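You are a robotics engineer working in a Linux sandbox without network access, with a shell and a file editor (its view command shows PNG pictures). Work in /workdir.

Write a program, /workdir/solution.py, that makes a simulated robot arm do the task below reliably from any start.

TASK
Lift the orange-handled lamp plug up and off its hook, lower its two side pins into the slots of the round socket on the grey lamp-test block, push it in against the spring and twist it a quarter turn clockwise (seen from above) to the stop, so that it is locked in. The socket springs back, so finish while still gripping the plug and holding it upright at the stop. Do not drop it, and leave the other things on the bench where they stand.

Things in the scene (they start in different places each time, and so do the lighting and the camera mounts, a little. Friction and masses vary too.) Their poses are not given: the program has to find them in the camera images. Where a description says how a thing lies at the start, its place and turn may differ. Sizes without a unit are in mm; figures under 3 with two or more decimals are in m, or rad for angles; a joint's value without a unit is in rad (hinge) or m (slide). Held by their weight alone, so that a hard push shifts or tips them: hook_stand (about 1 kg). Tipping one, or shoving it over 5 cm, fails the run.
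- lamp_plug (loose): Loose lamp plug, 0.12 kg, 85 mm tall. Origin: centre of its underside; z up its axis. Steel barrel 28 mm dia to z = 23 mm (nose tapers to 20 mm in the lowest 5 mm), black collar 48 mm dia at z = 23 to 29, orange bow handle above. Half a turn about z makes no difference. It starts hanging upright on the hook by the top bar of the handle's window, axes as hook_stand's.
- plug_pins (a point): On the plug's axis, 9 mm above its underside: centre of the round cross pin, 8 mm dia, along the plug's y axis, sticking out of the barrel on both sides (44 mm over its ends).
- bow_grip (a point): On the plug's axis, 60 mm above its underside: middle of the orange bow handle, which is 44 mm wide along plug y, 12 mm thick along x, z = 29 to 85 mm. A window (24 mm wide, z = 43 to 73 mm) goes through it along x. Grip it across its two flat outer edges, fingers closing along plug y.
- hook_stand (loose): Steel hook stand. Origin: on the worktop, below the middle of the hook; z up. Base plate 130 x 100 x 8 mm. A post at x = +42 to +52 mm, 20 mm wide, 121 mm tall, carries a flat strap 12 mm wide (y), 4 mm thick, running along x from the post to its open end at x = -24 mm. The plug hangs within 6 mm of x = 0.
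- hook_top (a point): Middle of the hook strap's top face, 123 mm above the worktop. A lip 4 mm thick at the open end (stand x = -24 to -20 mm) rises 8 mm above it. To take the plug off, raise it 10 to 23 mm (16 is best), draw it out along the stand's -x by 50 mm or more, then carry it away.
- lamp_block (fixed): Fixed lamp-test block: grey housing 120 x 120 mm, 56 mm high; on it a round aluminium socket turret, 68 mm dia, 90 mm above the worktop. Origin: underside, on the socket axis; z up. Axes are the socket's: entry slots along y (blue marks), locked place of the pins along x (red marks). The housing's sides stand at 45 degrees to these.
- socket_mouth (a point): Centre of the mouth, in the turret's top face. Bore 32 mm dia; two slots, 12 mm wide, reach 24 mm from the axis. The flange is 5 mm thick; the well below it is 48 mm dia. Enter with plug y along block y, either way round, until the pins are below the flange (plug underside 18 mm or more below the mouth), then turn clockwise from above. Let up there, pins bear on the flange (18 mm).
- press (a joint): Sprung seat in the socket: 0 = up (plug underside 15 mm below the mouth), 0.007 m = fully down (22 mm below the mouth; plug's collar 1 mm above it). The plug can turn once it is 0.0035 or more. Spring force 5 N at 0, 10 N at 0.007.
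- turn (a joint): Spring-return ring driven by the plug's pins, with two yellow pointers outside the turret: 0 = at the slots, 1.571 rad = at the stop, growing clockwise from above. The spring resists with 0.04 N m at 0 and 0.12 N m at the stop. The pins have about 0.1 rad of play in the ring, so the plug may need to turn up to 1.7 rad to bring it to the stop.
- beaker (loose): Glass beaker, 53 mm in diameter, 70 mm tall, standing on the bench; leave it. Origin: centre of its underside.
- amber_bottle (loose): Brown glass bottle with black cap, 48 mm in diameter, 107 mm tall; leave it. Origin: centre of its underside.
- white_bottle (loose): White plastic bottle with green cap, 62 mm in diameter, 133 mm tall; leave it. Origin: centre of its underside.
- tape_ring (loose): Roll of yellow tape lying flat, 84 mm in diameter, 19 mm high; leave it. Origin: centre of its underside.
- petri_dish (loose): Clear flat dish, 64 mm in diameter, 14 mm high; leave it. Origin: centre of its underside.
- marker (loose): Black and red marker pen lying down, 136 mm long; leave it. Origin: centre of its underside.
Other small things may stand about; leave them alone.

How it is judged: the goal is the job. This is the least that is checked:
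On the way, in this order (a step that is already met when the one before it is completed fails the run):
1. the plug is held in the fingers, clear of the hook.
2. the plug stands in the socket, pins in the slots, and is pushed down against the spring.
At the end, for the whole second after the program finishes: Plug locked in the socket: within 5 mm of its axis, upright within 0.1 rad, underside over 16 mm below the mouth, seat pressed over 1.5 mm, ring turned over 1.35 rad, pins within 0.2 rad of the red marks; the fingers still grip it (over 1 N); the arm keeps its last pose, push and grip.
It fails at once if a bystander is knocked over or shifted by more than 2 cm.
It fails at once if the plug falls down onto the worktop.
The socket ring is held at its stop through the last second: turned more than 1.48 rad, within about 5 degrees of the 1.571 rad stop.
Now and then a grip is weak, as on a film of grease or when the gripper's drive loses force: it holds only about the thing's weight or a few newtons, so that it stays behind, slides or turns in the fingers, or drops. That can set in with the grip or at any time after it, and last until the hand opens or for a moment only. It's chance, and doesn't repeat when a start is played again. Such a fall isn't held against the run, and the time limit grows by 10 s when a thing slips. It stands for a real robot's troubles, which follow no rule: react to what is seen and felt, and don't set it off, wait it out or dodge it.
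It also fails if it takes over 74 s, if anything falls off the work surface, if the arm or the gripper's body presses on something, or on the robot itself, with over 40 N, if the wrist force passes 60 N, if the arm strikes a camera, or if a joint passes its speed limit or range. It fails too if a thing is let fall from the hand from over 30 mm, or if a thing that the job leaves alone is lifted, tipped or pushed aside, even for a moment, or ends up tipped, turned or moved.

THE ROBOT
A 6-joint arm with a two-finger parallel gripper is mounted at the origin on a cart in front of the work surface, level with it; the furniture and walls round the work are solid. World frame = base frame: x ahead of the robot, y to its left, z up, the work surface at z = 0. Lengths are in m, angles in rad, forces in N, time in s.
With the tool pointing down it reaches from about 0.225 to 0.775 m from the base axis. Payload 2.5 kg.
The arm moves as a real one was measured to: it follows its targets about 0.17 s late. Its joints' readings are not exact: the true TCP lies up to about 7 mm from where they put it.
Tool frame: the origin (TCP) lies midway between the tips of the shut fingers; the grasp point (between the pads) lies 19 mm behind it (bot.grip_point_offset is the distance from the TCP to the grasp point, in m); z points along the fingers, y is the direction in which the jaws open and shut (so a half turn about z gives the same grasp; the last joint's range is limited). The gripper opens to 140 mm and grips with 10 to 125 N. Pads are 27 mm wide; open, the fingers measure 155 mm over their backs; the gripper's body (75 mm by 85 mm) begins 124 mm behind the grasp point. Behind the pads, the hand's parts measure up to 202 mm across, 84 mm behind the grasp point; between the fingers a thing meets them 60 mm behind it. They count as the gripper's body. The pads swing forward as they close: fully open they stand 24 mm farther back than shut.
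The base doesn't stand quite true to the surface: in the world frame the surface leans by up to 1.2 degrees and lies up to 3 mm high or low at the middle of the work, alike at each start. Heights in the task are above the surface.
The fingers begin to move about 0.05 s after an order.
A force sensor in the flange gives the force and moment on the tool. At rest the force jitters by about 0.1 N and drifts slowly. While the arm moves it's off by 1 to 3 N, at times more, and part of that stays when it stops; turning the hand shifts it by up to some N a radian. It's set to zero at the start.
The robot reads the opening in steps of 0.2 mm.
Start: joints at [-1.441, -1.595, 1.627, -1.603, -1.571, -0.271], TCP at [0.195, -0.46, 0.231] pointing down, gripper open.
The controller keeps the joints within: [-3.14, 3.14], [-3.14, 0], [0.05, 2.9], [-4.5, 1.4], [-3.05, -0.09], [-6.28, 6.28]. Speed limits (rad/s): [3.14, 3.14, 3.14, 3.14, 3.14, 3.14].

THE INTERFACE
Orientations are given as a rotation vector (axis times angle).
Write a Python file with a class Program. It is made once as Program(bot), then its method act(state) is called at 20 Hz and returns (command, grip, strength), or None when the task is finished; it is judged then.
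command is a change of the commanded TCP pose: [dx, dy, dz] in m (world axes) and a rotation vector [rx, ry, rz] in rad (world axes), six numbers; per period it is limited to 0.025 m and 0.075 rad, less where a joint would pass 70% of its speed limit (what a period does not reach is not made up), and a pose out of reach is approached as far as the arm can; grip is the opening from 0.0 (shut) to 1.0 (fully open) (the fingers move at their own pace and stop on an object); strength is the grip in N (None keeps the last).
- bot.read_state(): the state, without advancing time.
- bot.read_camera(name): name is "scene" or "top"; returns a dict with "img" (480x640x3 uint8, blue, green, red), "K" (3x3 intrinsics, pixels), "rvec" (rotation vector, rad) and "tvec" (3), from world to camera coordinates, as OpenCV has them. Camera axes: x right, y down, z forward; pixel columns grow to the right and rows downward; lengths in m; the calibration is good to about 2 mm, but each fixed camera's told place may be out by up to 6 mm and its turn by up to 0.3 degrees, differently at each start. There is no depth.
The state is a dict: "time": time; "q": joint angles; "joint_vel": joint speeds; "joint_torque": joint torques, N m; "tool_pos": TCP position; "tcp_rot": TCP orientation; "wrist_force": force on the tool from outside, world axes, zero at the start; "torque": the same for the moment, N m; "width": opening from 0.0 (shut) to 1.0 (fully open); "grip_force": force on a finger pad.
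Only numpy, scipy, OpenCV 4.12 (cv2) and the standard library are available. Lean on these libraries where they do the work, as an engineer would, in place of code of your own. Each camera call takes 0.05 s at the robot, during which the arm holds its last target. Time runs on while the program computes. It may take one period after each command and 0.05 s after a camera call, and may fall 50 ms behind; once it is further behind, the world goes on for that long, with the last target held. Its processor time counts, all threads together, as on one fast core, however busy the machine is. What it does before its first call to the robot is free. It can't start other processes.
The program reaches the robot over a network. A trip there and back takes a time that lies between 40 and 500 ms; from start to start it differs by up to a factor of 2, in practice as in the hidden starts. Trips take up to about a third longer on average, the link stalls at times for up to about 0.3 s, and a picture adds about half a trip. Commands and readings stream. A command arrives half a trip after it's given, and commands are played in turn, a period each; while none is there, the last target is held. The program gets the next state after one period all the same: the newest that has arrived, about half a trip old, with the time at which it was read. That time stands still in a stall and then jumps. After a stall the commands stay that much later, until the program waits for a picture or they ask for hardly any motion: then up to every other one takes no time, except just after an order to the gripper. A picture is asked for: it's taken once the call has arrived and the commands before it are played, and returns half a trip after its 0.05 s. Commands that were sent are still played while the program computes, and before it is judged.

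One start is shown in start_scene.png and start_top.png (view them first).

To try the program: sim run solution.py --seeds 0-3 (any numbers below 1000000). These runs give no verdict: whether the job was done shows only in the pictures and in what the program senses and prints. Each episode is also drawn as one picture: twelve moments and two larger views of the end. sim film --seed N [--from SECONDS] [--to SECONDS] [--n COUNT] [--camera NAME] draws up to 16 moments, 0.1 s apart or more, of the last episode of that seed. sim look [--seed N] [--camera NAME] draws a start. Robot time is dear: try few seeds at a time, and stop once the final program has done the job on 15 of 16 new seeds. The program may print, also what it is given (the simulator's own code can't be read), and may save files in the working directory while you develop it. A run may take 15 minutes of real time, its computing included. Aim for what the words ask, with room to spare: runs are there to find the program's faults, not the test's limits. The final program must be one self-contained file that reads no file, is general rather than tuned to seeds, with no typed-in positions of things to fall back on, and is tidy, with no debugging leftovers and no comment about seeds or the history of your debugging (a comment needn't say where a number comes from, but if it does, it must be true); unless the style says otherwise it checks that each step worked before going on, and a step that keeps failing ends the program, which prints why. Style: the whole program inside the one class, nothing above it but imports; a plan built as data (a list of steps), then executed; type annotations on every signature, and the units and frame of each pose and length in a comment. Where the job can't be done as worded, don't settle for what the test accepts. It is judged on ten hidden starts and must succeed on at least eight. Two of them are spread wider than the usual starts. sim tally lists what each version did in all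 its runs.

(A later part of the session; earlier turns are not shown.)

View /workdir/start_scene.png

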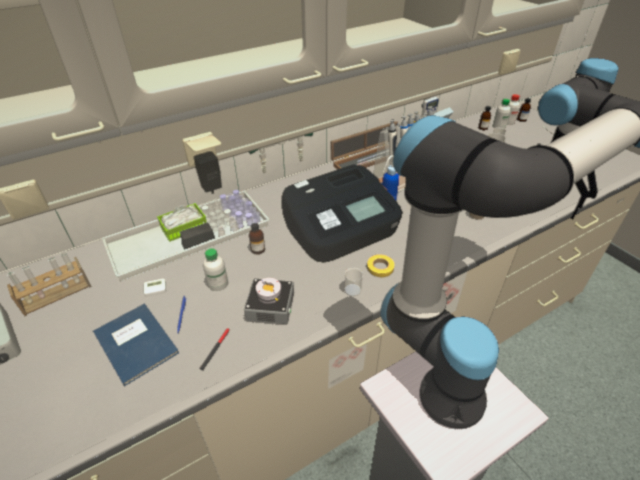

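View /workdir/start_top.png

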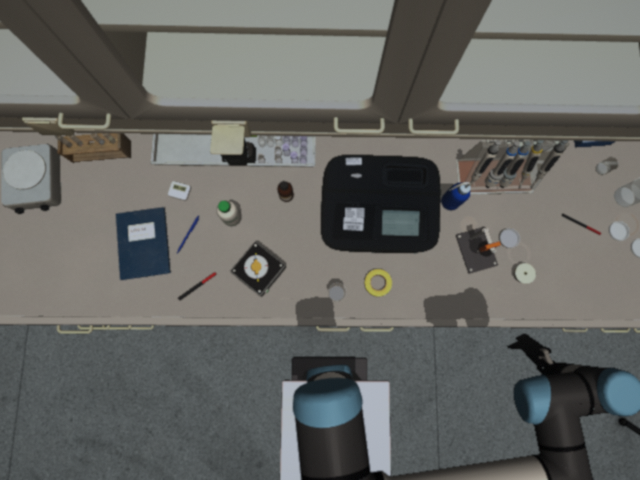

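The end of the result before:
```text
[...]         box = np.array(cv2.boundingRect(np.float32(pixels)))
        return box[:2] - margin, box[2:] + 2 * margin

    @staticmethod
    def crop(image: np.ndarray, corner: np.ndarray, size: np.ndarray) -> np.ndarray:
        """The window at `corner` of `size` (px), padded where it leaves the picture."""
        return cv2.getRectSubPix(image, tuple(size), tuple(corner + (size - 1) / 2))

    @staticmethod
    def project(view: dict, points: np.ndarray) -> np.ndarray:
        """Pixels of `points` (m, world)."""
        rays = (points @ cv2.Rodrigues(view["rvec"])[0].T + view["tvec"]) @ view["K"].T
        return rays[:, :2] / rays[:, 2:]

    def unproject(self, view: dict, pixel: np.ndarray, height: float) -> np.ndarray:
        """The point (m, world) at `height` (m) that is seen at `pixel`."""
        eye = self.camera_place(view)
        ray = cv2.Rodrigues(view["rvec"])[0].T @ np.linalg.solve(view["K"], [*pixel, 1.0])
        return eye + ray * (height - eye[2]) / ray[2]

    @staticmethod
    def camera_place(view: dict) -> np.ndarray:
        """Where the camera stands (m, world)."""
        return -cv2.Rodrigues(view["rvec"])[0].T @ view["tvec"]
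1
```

```bash
cd /workdir; python3 - <<'E'
import sys; sys.path.insert(0,'dev'); from ed import Ed
r=Ed()
r("from typing import","from operator import itemgetter\nfrom typing import")
r('''        self.block = max(pose, pose + [0.0, 0.0, np.pi / 2], key=lambda trial: self.match(
            top, self.block_at, trial, self.MOUTH_Z, 1, self.WARMTH)[0])
''','''        trials = (pose, pose + [0.0, 0.0, np.pi / 2])
        scores = [self.match(top, self.block_at, trial, self.MOUTH_Z, 1, self.WARMTH)[0]
                  for trial in trials]
        self.block = trials[np.argmax(scores)]
''')
r('''        stand, _ = max((self.fit(top, model, trial, (0.001, 0.001, 0.02)) for trial in (pose, reverse)),
                       key=lambda result: result[1])
        place, quality = self.fit(top, partial(self.stand_at, stand), place, (0.001, 0.001),
''','''        fits = [self.fit(top, model, trial, self.NUDGE) for trial in (pose, reverse)]
        stand, _ = max(fits, key=itemgetter(1))
        place, quality = self.fit(top, partial(self.stand_at, stand), place, self.NUDGE[:2],
''')
r("key=lambda result: result[0]","key=itemgetter(0)")
r('''        steps = (0.001, 0.001, 0.02)  # m, m, rad
''','')
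r("self.fit(top, self.block_at, pose, steps, skip=1)","self.fit(top, self.block_at, pose, self.NUDGE, skip=1)")
r("self.block_in_scene = self.fit(self.backdrop, self.block_at, pose, steps, skip=1)[0][:2]","pose, _ = self.fit(self.backdrop, self.block_at, pose, self.NUDGE, skip=1)\n        self.block_in_scene = pose[:2]")
r("self.fit(top, model, place, (0.001, 0.001), skip=1)","self.fit(top, model, place, self.NUDGE[:2], skip=1)")
r('''        pose, quality = self.fit(view, model, pose, (0.001, 0.001, 0.05), skip=len(self.pad_parts),
''','''        steps = (0.001, 0.001, 0.05)  # m, m, rad
        pose, quality = self.fit(view, model, pose, steps, skip=len(self.pad_parts),
''')
r('''    REDNESS = ''','''    NUDGE = (0.001, 0.001, 0.02)                # m, m, rad: a small step in x, y, yaw for a fit
    REDNESS = ''')
r("< 0.8:\n                for yaw","< 0.85:\n                for yaw")
r("from here the arm hides nothing","leaves the top camera's view free")
r('''s: the plug is locked in and held at the stop")''','''s: the plug is locked in and held at the stop: "
              f"{1000 * self.depth():.1f} mm deep, hand turned {self.angle():.2f} rad")''')
r('''        """One entry of the plan;''','''        """One entry of the plan;''')
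r('''    def search(self''','''    def search(self''')
r.save()
E
grep -n lambda solution.py; python3 dev/off.py | head -4; sed -n '/def draw_out/,/def settle/p' solution.py; sim run solution.py --seeds 100-107
```

```text
2.71 [0.5351 0.1735 1.221 ] [0.5221 0.1724] 3.94 [ 0.5266 -0.4018 -0.2974]
hover165b -0.3549960169664932 [0.5343 0.173  0.1649] [ 0.5291  0.1686 -0.0234] 0.19576625699999894
side b -0.35500801829359185 [0.5343 0.263  0.1649] [ 0.5295  0.2584 -0.0334] 0.17815962999999968
0 4.17 [ 0.5266 -0.4019 -0.2974] 0.93 [0.5338 0.1723 1.2566]
    def draw_out(self) -> Iterator[None]:
        """Draw the plug out over the lip. The stand slides easily: a snag shows best as a moment."""
        outward, across = self.turned([[-1.0, 0.0, 0.0], [0.0, 1.0, 0.0]], self.plug[2])
        self.tare()
        for _ in chain(self.move(self.point + 0.062 * outward, speed=0.04), self.settle()):
            if self.load()[3:] @ across < -0.35:
                yield from self.move(self.state["tool_pos"] - 0.004 * outward, speed=0.04)
                raise self.Fault("the plug snags on the hook", "look again")
            yield

    def carry(self) -> Iterator[None]:
        """Take the plug over to the block, its handle facing the scene camera."""
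        yield from self.move(np.r_[self.point[:2], self.TRAVEL_Z])
        yield from self.move(np.r_[self.block[:2] + self.hand_eye, self.TRAVEL_Z], self.facing_yaw())
        self.touch_z = self.MOUTH_Z + self.grasp_height

    def touch_flange(self) -> Iterator[None]:
        """Learn the height of the mouth by setting the plug's nose on the flange beside it."""
        above = self.block[:2] + self.hand_eye
        yield from self.move(np.r_[above, self.touch_z + 0.048], self.facing_yaw())
        yield from self.settle()
        astray = self.see_held_plug()[:2] - self.block_in_scene
        # A plug that has slid down in the fingers seems to have come towards the camera.
        sight = self.camera_place(self.backdrop) - np.r_[above, self.point[2]]
        sight /= np.linalg.norm(sight[:2])
        slide = max(astray @ sight[:2] - 0.006, 0.0) * sight
        self.touch_z += slide[2]
        self.socket = above - astray + slide[:2]
        aside = self.turned([self.FLANGE_RADIUS, 0.0, 0.0], self.block[2])[:2]
        spot = min(self.socket + aside, self.socket - aside, key=np.linalg.norm)
        yield from self.move(np.r_[spot, self.touch_z + 0.018])
        yield from self.settle()
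        self.tare()
        while self.load()[2] < 2.5:
            if self.depth() > 0.018:
                raise self.Fault("the flange was not felt", "aim again")
            self.bear_down(0.006)
            yield from self.wait(self.PERIOD)
        yield from self.wait(0.3)
        self.touch_z = self.state["tool_pos"][2] + self.GIVE * self.load()[2]
        yield from self.move(np.r_[spot, self.touch_z + 0.003])

    def gauge_plug(self) -> Iterator[None]:
        """View the plug from both faces: the mean gives the hand's axis, the rest its offset.

        The plug stays just over the flange, which catches it should it slide.
        """
        views, forces = [], []
        for yaw in (self.yaw, self.yaw + np.copysign(np.pi, self.state["q"][5])):
            yield from self.move(self.point, yaw)
            yield from self.settle()
            forces.append(np.mean(self.readings, axis=0)[:3])
            views.append(self.see_held_plug())
        mean, half = (views[1] + views[0]) / 2, (views[1] - views[0]) / 2
        self.bias = self.turned((forces[1] - forces[0]) / 2 * [1, 1, 0], -self.yaw)
        self.socket = self.point[:2] + self.block_in_scene - mean[:2]
        self.pitch = mean[2]
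        nose = self.turned([*half[:2], 0.0], -self.yaw) - [self.HANDLE_Z * np.sin(self.pitch), 0, 0]
        self.set_offset(nose)

    def line_up(self) -> Iterator[None]:
        """Hold the plug just over the mouth, pins over the slots."""
        self.slot_yaw = self.nearest(self.block[2], self.yaw)
        yield from self.move(self.point, self.slot_yaw)
        yield from self.move(np.r_[self.socket, self.point[2]], speed=0.05)
        yield from self.settle()
        self.tare()

    def press(self) -> Iterator[None]:
        """Push in until the seat bottoms, then ease off to where the pins turn freely."""
        blocked = 0.0  # s
        while self.load()[2] < 13.5 or self.depth() < self.SEAT_DEPTH + 0.001:
            blocked += self.PERIOD * (self.load()[2] > 11.0)
            if blocked > 3.0:
                raise self.Fault(f"the plug jams {1000 * self.depth():.0f} mm in", "aim again")
            if self.depth() > self.FULL_DEPTH + 0.004:
                raise self.Fault("the plug slides in the fingers", "grip again")
            if self.depth() > self.SEAT_DEPTH and self.grip_is_weak():
                raise self.Fault("the grip has lost its force", "grip again")
            if self.depth() > self.SEAT_DEPTH and abs(self.pitch) > 0.06:
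                raise self.Fault("the plug leans in the fingers", "grip again")
            self.bear_down(0.007 if self.depth() < self.FULL_DEPTH - 0.003 else 0.003)
            self.give_way()
            yield from self.wait(self.PERIOD)
        self.touch_z = self.state["tool_pos"][2] + self.FULL_DEPTH
        self.socket = self.point[:2].copy()
        sag = 9.0 / self.STIFFNESS  # m, under the spring's force
        yield from self.move(np.r_[self.socket, self.touch_z - self.FULL_DEPTH + 0.0017 - sag])
        yield from self.wait(0.3)

    def turn(self) -> Iterator[None]:
        """Turn clockwise about the plug's axis until just short of the stop."""
        while self.angle() < 1.54:
            if self.load()[5] > 0.45:
                raise self.Fault(f"the plug sticks at {self.angle():.2f} rad", "grip again")
            yield from self.twist(rate=0.7, limit=min(self.angle() + 0.35, 1.58))
        self.tare()

    def meet_stop(self) -> Iterator[None]:
        """Turn on slowly until the moment rises above that of the ring's spring."""
        while self.load()[5] < 0.12:
            if self.angle() > 1.9:
                raise self.Fault("the plug turns in the fingers", "grip again")
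            yield from self.twist(rate=0.1, limit=self.angle() + 0.04)

    def hold(self) -> Iterator[None]:
        """Keep a light moment against the stop and see that it stays."""
        yield from self.move(self.point, self.heading(self.yaw) + 0.002)
        yield from self.wait(0.7)
        if self.grip_is_weak():
            raise self.Fault("the grip has lost its force", "grip again")
        if self.load()[5] < 0.05:
            raise self.Fault("the plug does not bear on the stop", "turn on")

    def hang_back(self) -> Iterator[None]:
        """Lower the plug onto the strap, if it is still in the fingers, and let go."""
        held, self.holding = self.holding, False
        if held:
            yield from self.settle()
            while self.load()[2] < 2.5 and self.point[2] > self.HANG_Z + self.grasp_height + 0.001:
                self.bear_down(0.008)
                yield
        self.opening = self.HANDLE_WIDTH + 0.040
        yield from self.wait(0.5)

    def stand_clear(self) -> Iterator[None]:
        """Take the arm out of the top camera's view."""
        yield from self.move(np.r_[self.point[:2], self.home[2]])
        yield from self.move(self.home)
        yield from self.settle()

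    def back_out(self) -> Iterator[None]:
        """Lift the plug clear of the socket."""
        yield from self.move(np.r_[self.point[:2], self.touch_z + 0.020], speed=0.05)
        self.set_offset(np.zeros(3))

    def regrip(self) -> Iterator[None]:
        """Stand the plug on the seat, pins in the slots, open the hand and grip it afresh."""
        self.holding = False
        yield from self.move(self.point, self.slot_yaw, rate=0.8)
        yield from self.move(self.point + 0.002 * self.UP)
        yield from self.settle()
        self.opening = self.HANDLE_WIDTH + 0.022
        yield from self.wait(0.6)
        self.set_offset(np.zeros(3))
        nominal = self.MOUTH_Z + self.grasp_height
        self.touch_z = float(np.clip(self.touch_z, nominal - 0.004, nominal + 0.012))
        yield from self.move(np.r_[self.socket, self.touch_z - self.SEAT_DEPTH], speed=0.05)
        yield from self.settle()
        self.pitch = 0.0
        yield from self.close(remedy="grip again")

    # ------------------------------------------------------------------ moving and feeling

    def close(self, remedy: str) -> Iterator[None]:
        """Close on the handle, slowly so that the plug centres without swinging, and check it."""
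        self.tare()
        for self.opening in self.HANDLE_WIDTH + np.linspace(0.020, -0.004, 20):
            yield
        self.opening = 0.0
        for _ in range(30):
            yield
            if self.state["grip_force"] > 0.9 * self.GRIP_FORCE:
                break
        if abs(self.width() - self.HANDLE_WIDTH) > 0.005 or self.grip_is_weak():
            raise self.Fault(f"no firm grip: {1000 * self.width():.0f} mm, "
                             f"{self.state['grip_force']:.0f} N", remedy)
        self.holding = True

    def move(self, point: np.ndarray, yaw: Optional[float] = None, speed: float = 0.35,
             rate: float = 1.4) -> Iterator[None]:
        """Go straight to `point` (m, world) and `yaw` (rad), within `speed` (m/s), `rate` (rad/s)."""
        start = np.r_[self.point, self.yaw]
        way = np.r_[point, self.yaw if yaw is None else yaw] - start
        ramp = 7  # periods
        cruise = max(np.linalg.norm(way[:3]) / speed, abs(way[3]) / rate) / self.PERIOD
        pace = np.convolve(np.ones(int(cruise) + 1), np.ones(ramp))
        for share in np.cumsum(pace) / pace.sum():
            self.point, self.yaw = start[:3] + share * way[:3], start[3] + share * way[3]
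            yield from self.wait(self.PERIOD)

    def wait(self, seconds: float) -> Iterator[None]:
        """Let time pass, seeing to it that a held plug is still there."""
        for _ in range(round(seconds / self.PERIOD)):
            yield
            if self.holding and self.width() < self.HANDLE_WIDTH / 2:
                self.holding = False
                at_hook = np.linalg.norm(self.point[:2] - self.plug[:2]) < 0.1
                raise self.Fault("the plug has left the fingers", "look again" if at_hook else None)

    def settle(self) -> Iterator[None]:
seed 100: ran (36.15 s, 0.71 s of it while the program computed)
  peaks (forces smoothed over 0.04 s; joint_speed as a share of its limit): {'wrist_N': 18.87, 'joint_speed': 0.44}
  printed:
    34.7 s: the plug is locked in and held at the stop: 20.2 mm deep, hand turned 1.73 rad
seed 101: ran (36.09 s, 0.98 s of it while the program computed)
  peaks (forces smoothed over 0.04 s; joint_speed as a share of its limit): {'wrist_N': 21.16, 'joint_speed': 0.44}
  printed:
    34.7 s: the plug is locked in and held at the stop: 20.6 mm deep, hand turned 1.72 rad
seed 102: ran (36.47 s, 0.83 s of it while the program computed)
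  peaks (forces smoothed over 0.04 s; joint_speed as a share of its limit): {'wrist_N': 25.64, 'joint_speed': 0.44}
  printed:
    35.0 s: the plug is locked in and held at the stop: 20.5 mm deep, hand turned 1.73 rad
seed 103: ran (36.97 s, 0.78 s of it while the program computed)
  peaks (forces smoothed over 0.04 s; joint_speed as a share of its limit): {'wrist_N': 22.39, 'joint_speed': 0.44}
  printed:
    35.5 s: the plug is locked in and held at the stop: 20.6 mm deep, hand turned 1.73 rad
seed 104: ran (41.2 s, 0.95 s of it while the program computed)
  peaks (forces smoothed over 0.04 s; joint_speed as a share of its limit): {'wrist_N': 26.53, 'joint_speed': 0.44}
  printed:
    6.7 s: 'lift' failed: the grip has lost its force
    39.8 s: the plug is locked in and held at the stop: 20.5 mm deep, hand turned 1.73 rad
seed 105: ran (40.03 s, 0.91 s of it while the program computed)
  peaks (forces smoothed over 0.04 s; joint_speed as a share of its limit): {'wrist_N': 19.6, 'joint_speed': 0.44}
  printed:
    27.0 s: 'press' failed: the grip has lost its force
    38.6 s: the plug is locked in and held at the stop: 20.5 mm deep, hand turned 1.72 rad
seed 106: ran (37.7 s, 0.94 s of it while the program computed)
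  peaks (forces smoothed over 0.04 s; joint_speed as a share of its limit): {'wrist_N': 26.42, 'joint_speed': 0.44}
  printed:
    36.3 s: the plug is locked in and held at the stop: 20.7 mm deep, hand turned 1.73 rad
seed 107: ran (37.76 s, 0.87 s of it while the program computed)
  peaks (forces smoothed over 0.04 s; joint_speed as a share of its limit): {'wrist_N': 27.13, 'joint_speed': 0.44}
  printed:
    36.3 s: the plug is locked in and held at the stop: 20.7 mm deep, hand turned 1.73 rad
seed 100 drawn, picture: /workdir/pics/film_32_100.png
seed 101 drawn, picture: /workdir/pics/film_32_101.png
seed 102 drawn, picture: /workdir/pics/film_32_102.png
seed 103 drawn, picture: /workdir/pics/film_32_103.png
seed 104 drawn, picture: /workdir/pics/film_32_104.png
seed 105 drawn, picture: /workdir/pics/film_32_105.png
seed 106 drawn, picture: /workdir/pics/film_32_106.png
seed 107 drawn, picture: /workdir/pics/film_32_107.png
8 run
```

```bash
cd /workdir; sim run solution.py --seeds 108-115; sim tally; python3 - <<'E'
import cv2,glob,numpy as np
T=[];S=[]
for s in range(100,116):
    im=cv2.imread(glob.glob(f'pics/film_*_{s}.png')[0]); sc=im[675:,600:]
    f=cv2.GaussianBlur(sc.astype('f4'),(0,0),2); r=(f[...,2]-f[...,1])*(f[...,1]>f[...,0]+15); r[:215]=0; r[320:]=0; r[:,:190]=0; r[:,330:]=0
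    v,u=np.unravel_index(r.argmax(),r.shape); c=cv2.resize(sc[v-30:v+55,u-42:u+43],None,fx=5,fy=5,interpolation=cv2.INTER_CUBIC); cv2.putText(c,str(s),(5,22),0,.8,(0,255,0),2); T.append(c)
    S.append(im[675+150:675+330,100:560])
cv2.imwrite('m.png',np.vstack([np.hstack(T[i*4:i*4+4]) for i in range(4)]))
cv2.imwrite('m2.png',np.vstack([np.hstack(S[i*4:i*4+4]) for i in range(4)]))
E
```

View /workdir/m.png

View /workdir/m2.png

```text
seed 108: ran (36.1 s, 0.92 s of it while the program computed)
  peaks (forces smoothed over 0.04 s; joint_speed as a share of its limit): {'wrist_N': 21.96, 'joint_speed': 0.44}
  printed:
    34.7 s: the plug is locked in and held at the stop: 20.7 mm deep, hand turned 1.73 rad
seed 109: ran (36.78 s, 1.07 s of it while the program computed)
  peaks (forces smoothed over 0.04 s; joint_speed as a share of its limit): {'wrist_N': 19.7, 'joint_speed': 0.44}
  printed:
    35.4 s: the plug is locked in and held at the stop: 20.6 mm deep, hand turned 1.73 rad
seed 110: ran (36.18 s, 1.08 s of it while the program computed)
  peaks (forces smoothed over 0.04 s; joint_speed as a share of its limit): {'wrist_N': 24.4, 'joint_speed': 0.44}
  printed:
    34.8 s: the plug is locked in and held at the stop: 20.6 mm deep, hand turned 1.72 rad
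seed 111: ran (37.7 s, 1.14 s of it while the program computed)
  peaks (forces smoothed over 0.04 s; joint_speed as a share of its limit): {'wrist_N': 22.9, 'joint_speed': 0.44}
  printed:
    36.2 s: the plug is locked in and held at the stop: 20.6 mm deep, hand turned 1.72 rad
seed 112: ran (45.37 s, 1.18 s of it while the program computed)
  peaks (forces smoothed over 0.04 s; joint_speed as a share of its limit): {'wrist_N': 22.8, 'joint_speed': 0.44}
  printed:
    6.7 s: 'lift' failed: the grip has lost its force
    11.8 s: 'lift' failed: the grip has lost its force
    44.0 s: the plug is locked in and held at the stop: 20.6 mm deep, hand turned 1.72 rad
seed 113: ran (35.21 s, 1.05 s of it while the program computed)
  peaks (forces smoothed over 0.04 s; joint_speed as a share of its limit): {'wrist_N': 21.81, 'joint_speed': 0.44}
  printed:
    33.8 s: the plug is locked in and held at the stop: 20.7 mm deep, hand turned 1.72 rad
seed 114: ran (35.7 s, 0.94 s of it while the program computed)
  peaks (forces smoothed over 0.04 s; joint_speed as a share of its limit): {'wrist_N': 19.35, 'joint_speed': 0.44}
  printed:
    34.3 s: the plug is locked in and held at the stop: 20.5 mm deep, hand turned 1.72 rad
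seed 115: ran (36.16 s, 0.93 s of it while the program computed)
  peaks (forces smoothed over 0.04 s; joint_speed as a share of its limit): {'wrist_N': 23.12, 'joint_speed': 0.44}
  printed:
    34.7 s: the plug is locked in and held at the stop: 20.6 mm deep, hand turned 1.73 rad
seed 108 drawn, picture: /workdir/pics/film_40_108.png
seed 109 drawn, picture: /workdir/pics/film_40_109.png
seed 110 drawn, picture: /workdir/pics/film_40_110.png
seed 111 drawn, picture: /workdir/pics/film_40_111.png
seed 112 drawn, picture: /workdir/pics/film_40_112.png
seed 113 drawn, picture: /workdir/pics/film_40_113.png
seed 114 drawn, picture: /workdir/pics/film_40_114.png
seed 115 drawn, picture: /workdir/pics/film_40_115.png
8 run
version 1, dev/grab.py: 2 runs, on seeds 0-1; peak wrist force 0 N, highest fall 0 mm, largest shift of a thing to be left alone 0 mm
version 2, dev/explore.py: 1 runs, on seeds 0; peak wrist force 21 N, highest fall 0 mm, largest shift of a thing to be left alone 0 mm
version 3, dev/dbg.py: 1 runs, on seeds 1; peak wrist force 24 N, highest fall 0 mm, largest shift of a thing to be left alone 0 mm
version 4, dev/dbg.py: 4 runs, on seeds 1-4; peak wrist force 34 N, highest fall 6 mm, largest shift of a thing to be left alone 0 mm
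version 5, dev/dbg.py: 8 runs, on seeds 5-12; peak wrist force 19 N, highest fall 0 mm, largest shift of a thing to be left alone 0 mm
version 6, dev/dbg.py: 4 runs, on seeds 3,5,7,9; peak wrist force 21 N, highest fall 6 mm, largest shift of a thing to be left alone 0 mm
version 7, dev/dbg.py: 2 runs, on seeds 10-11; peak wrist force 18 N, highest fall 0 mm, largest shift of a thing to be left alone 0 mm
version 8, dev/dbg.py: 2 runs, on seeds 10-11; peak wrist force 23 N, highest fall 0 mm, largest shift of a thing to be left alone 0 mm
version 9, solution.py as it stands: 16 runs, on seeds 100-115; peak wrist force 27 N, highest fall 0 mm, largest shift of a thing to be left alone 0 mm
```

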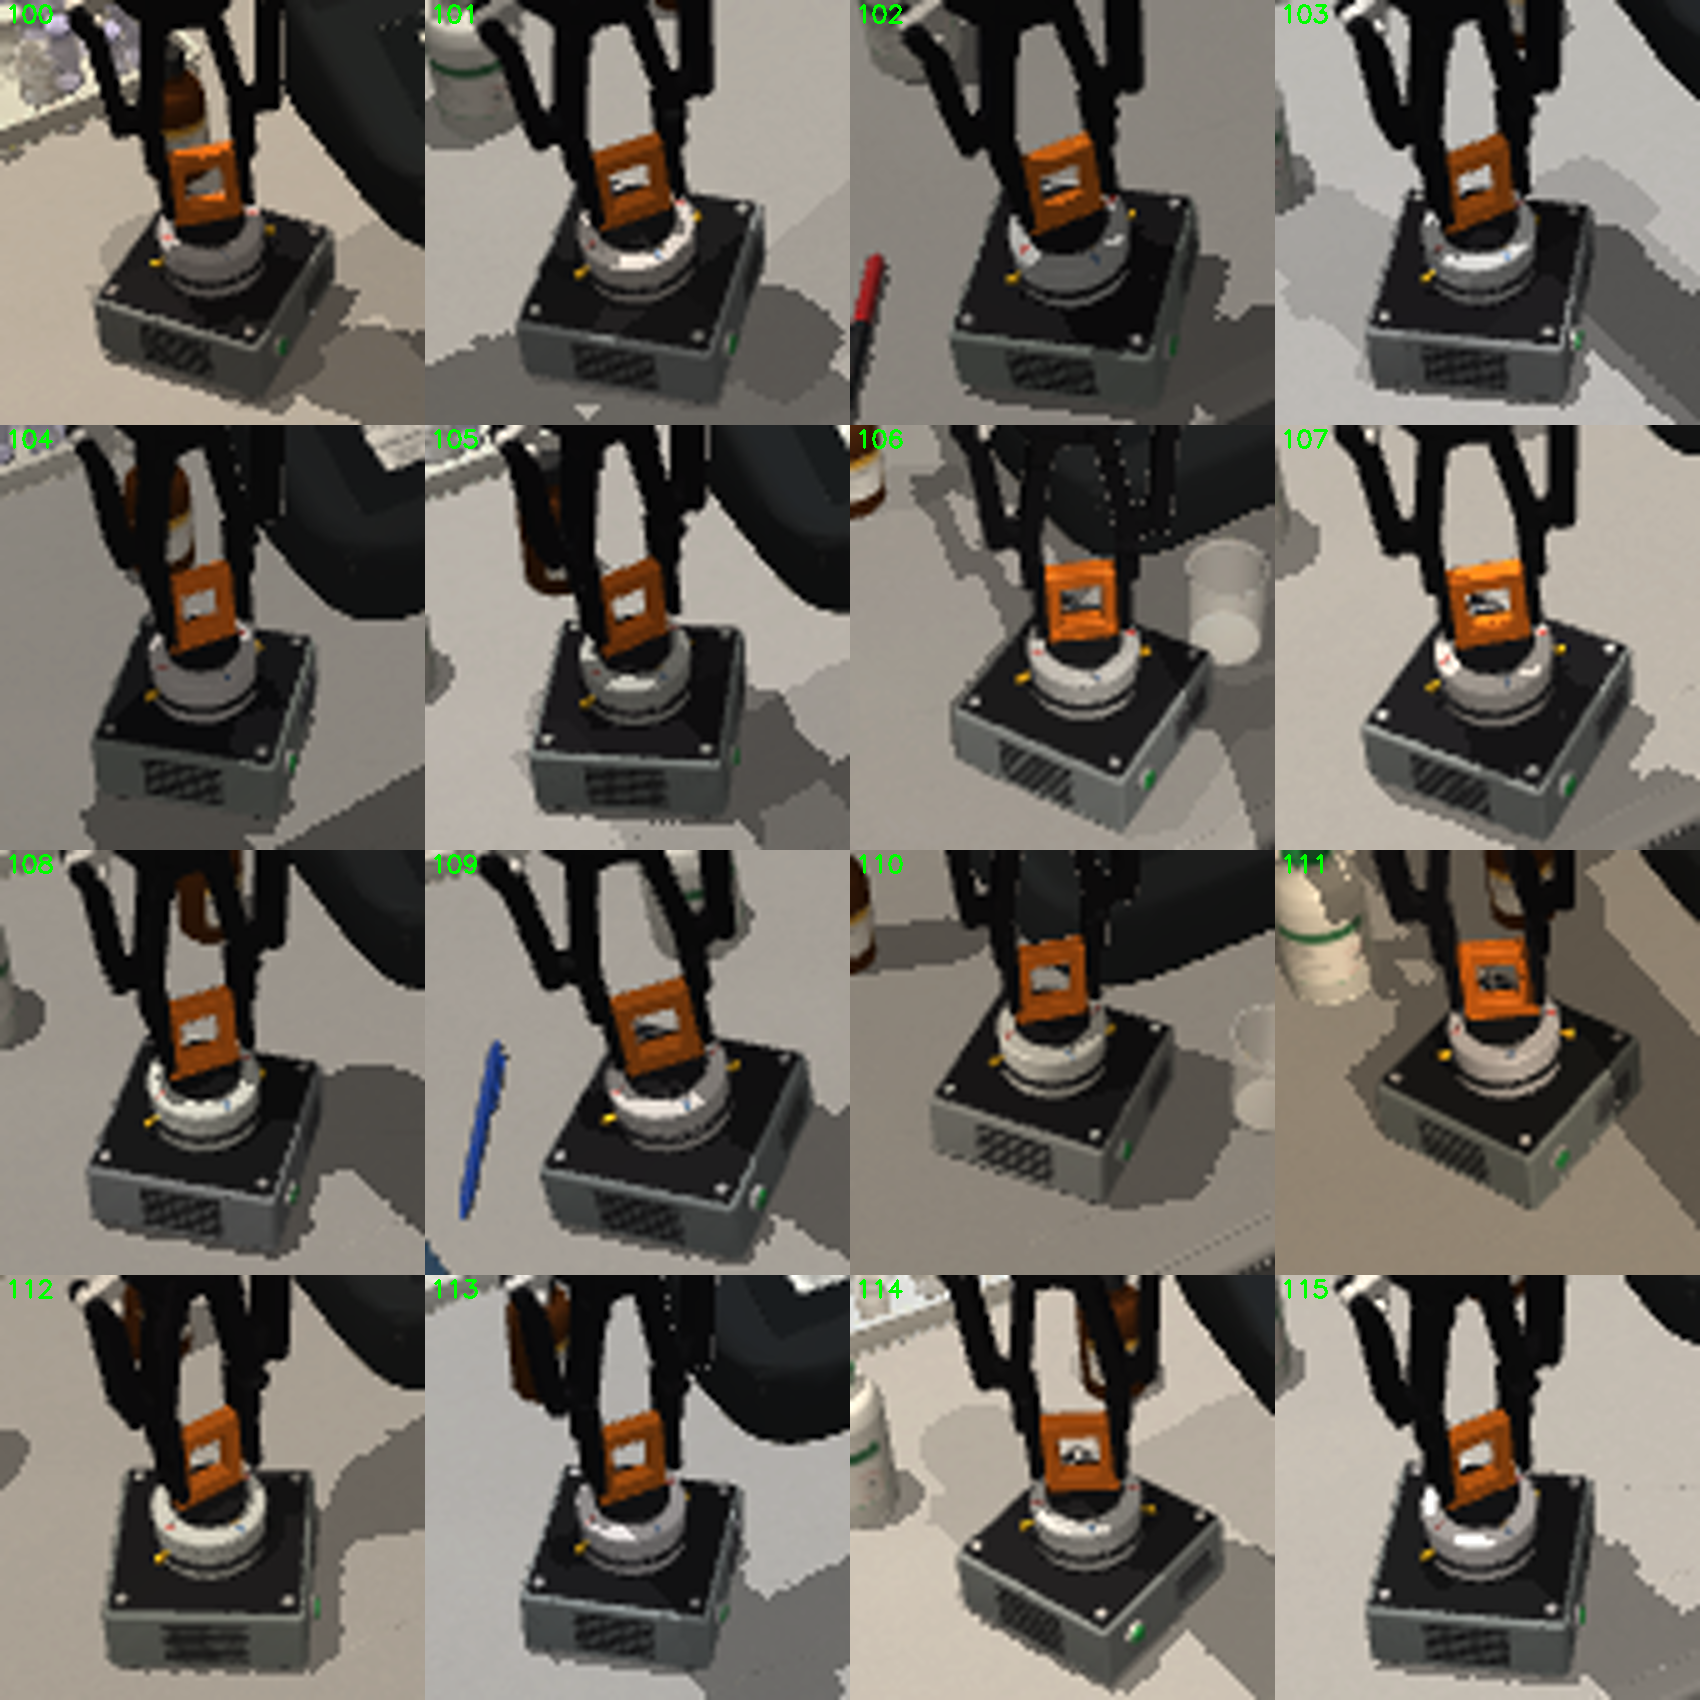

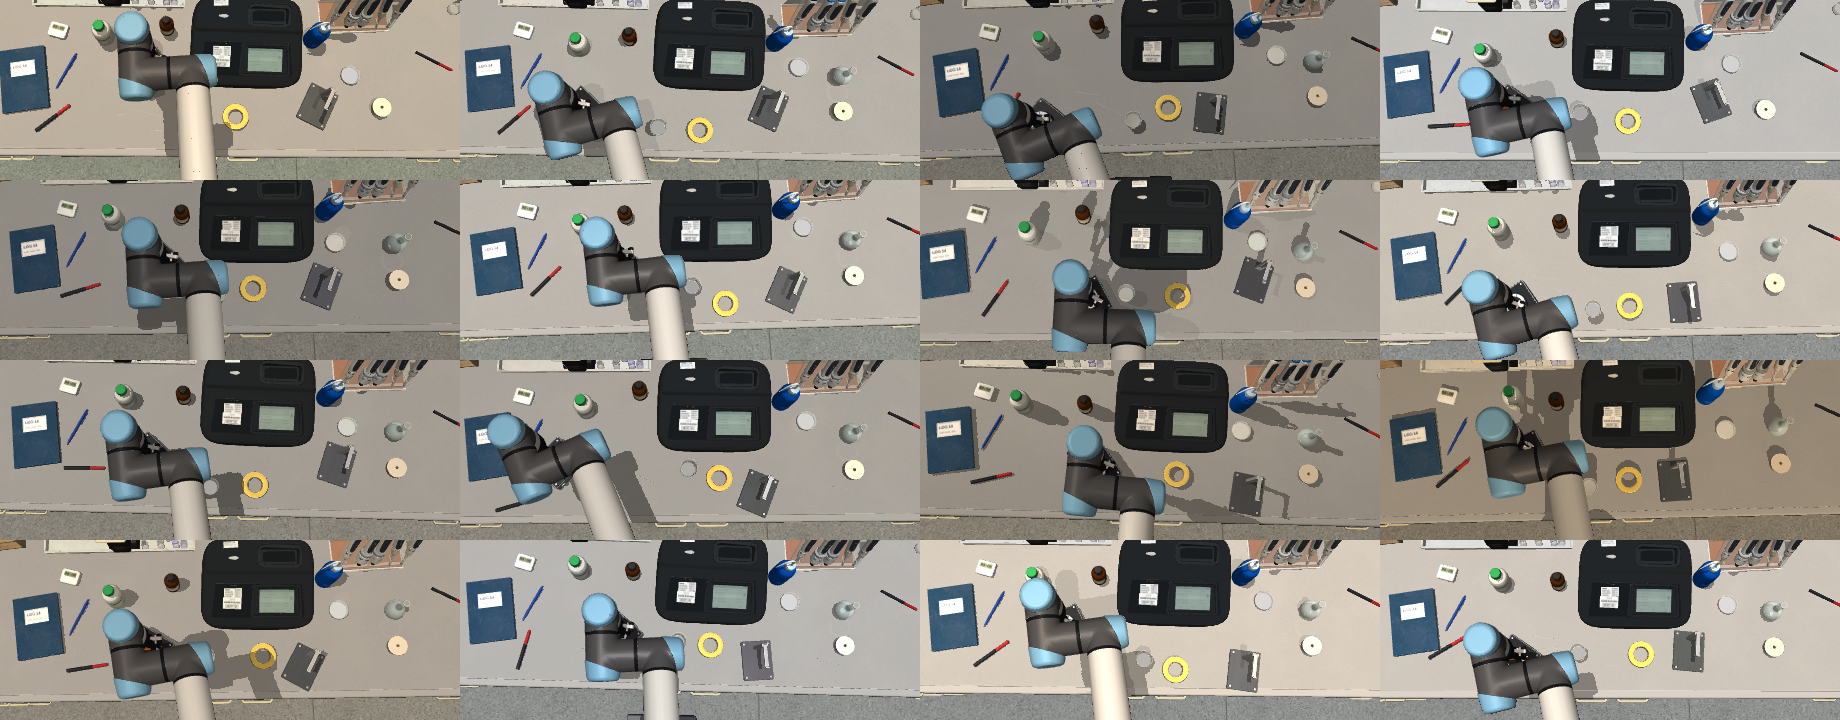

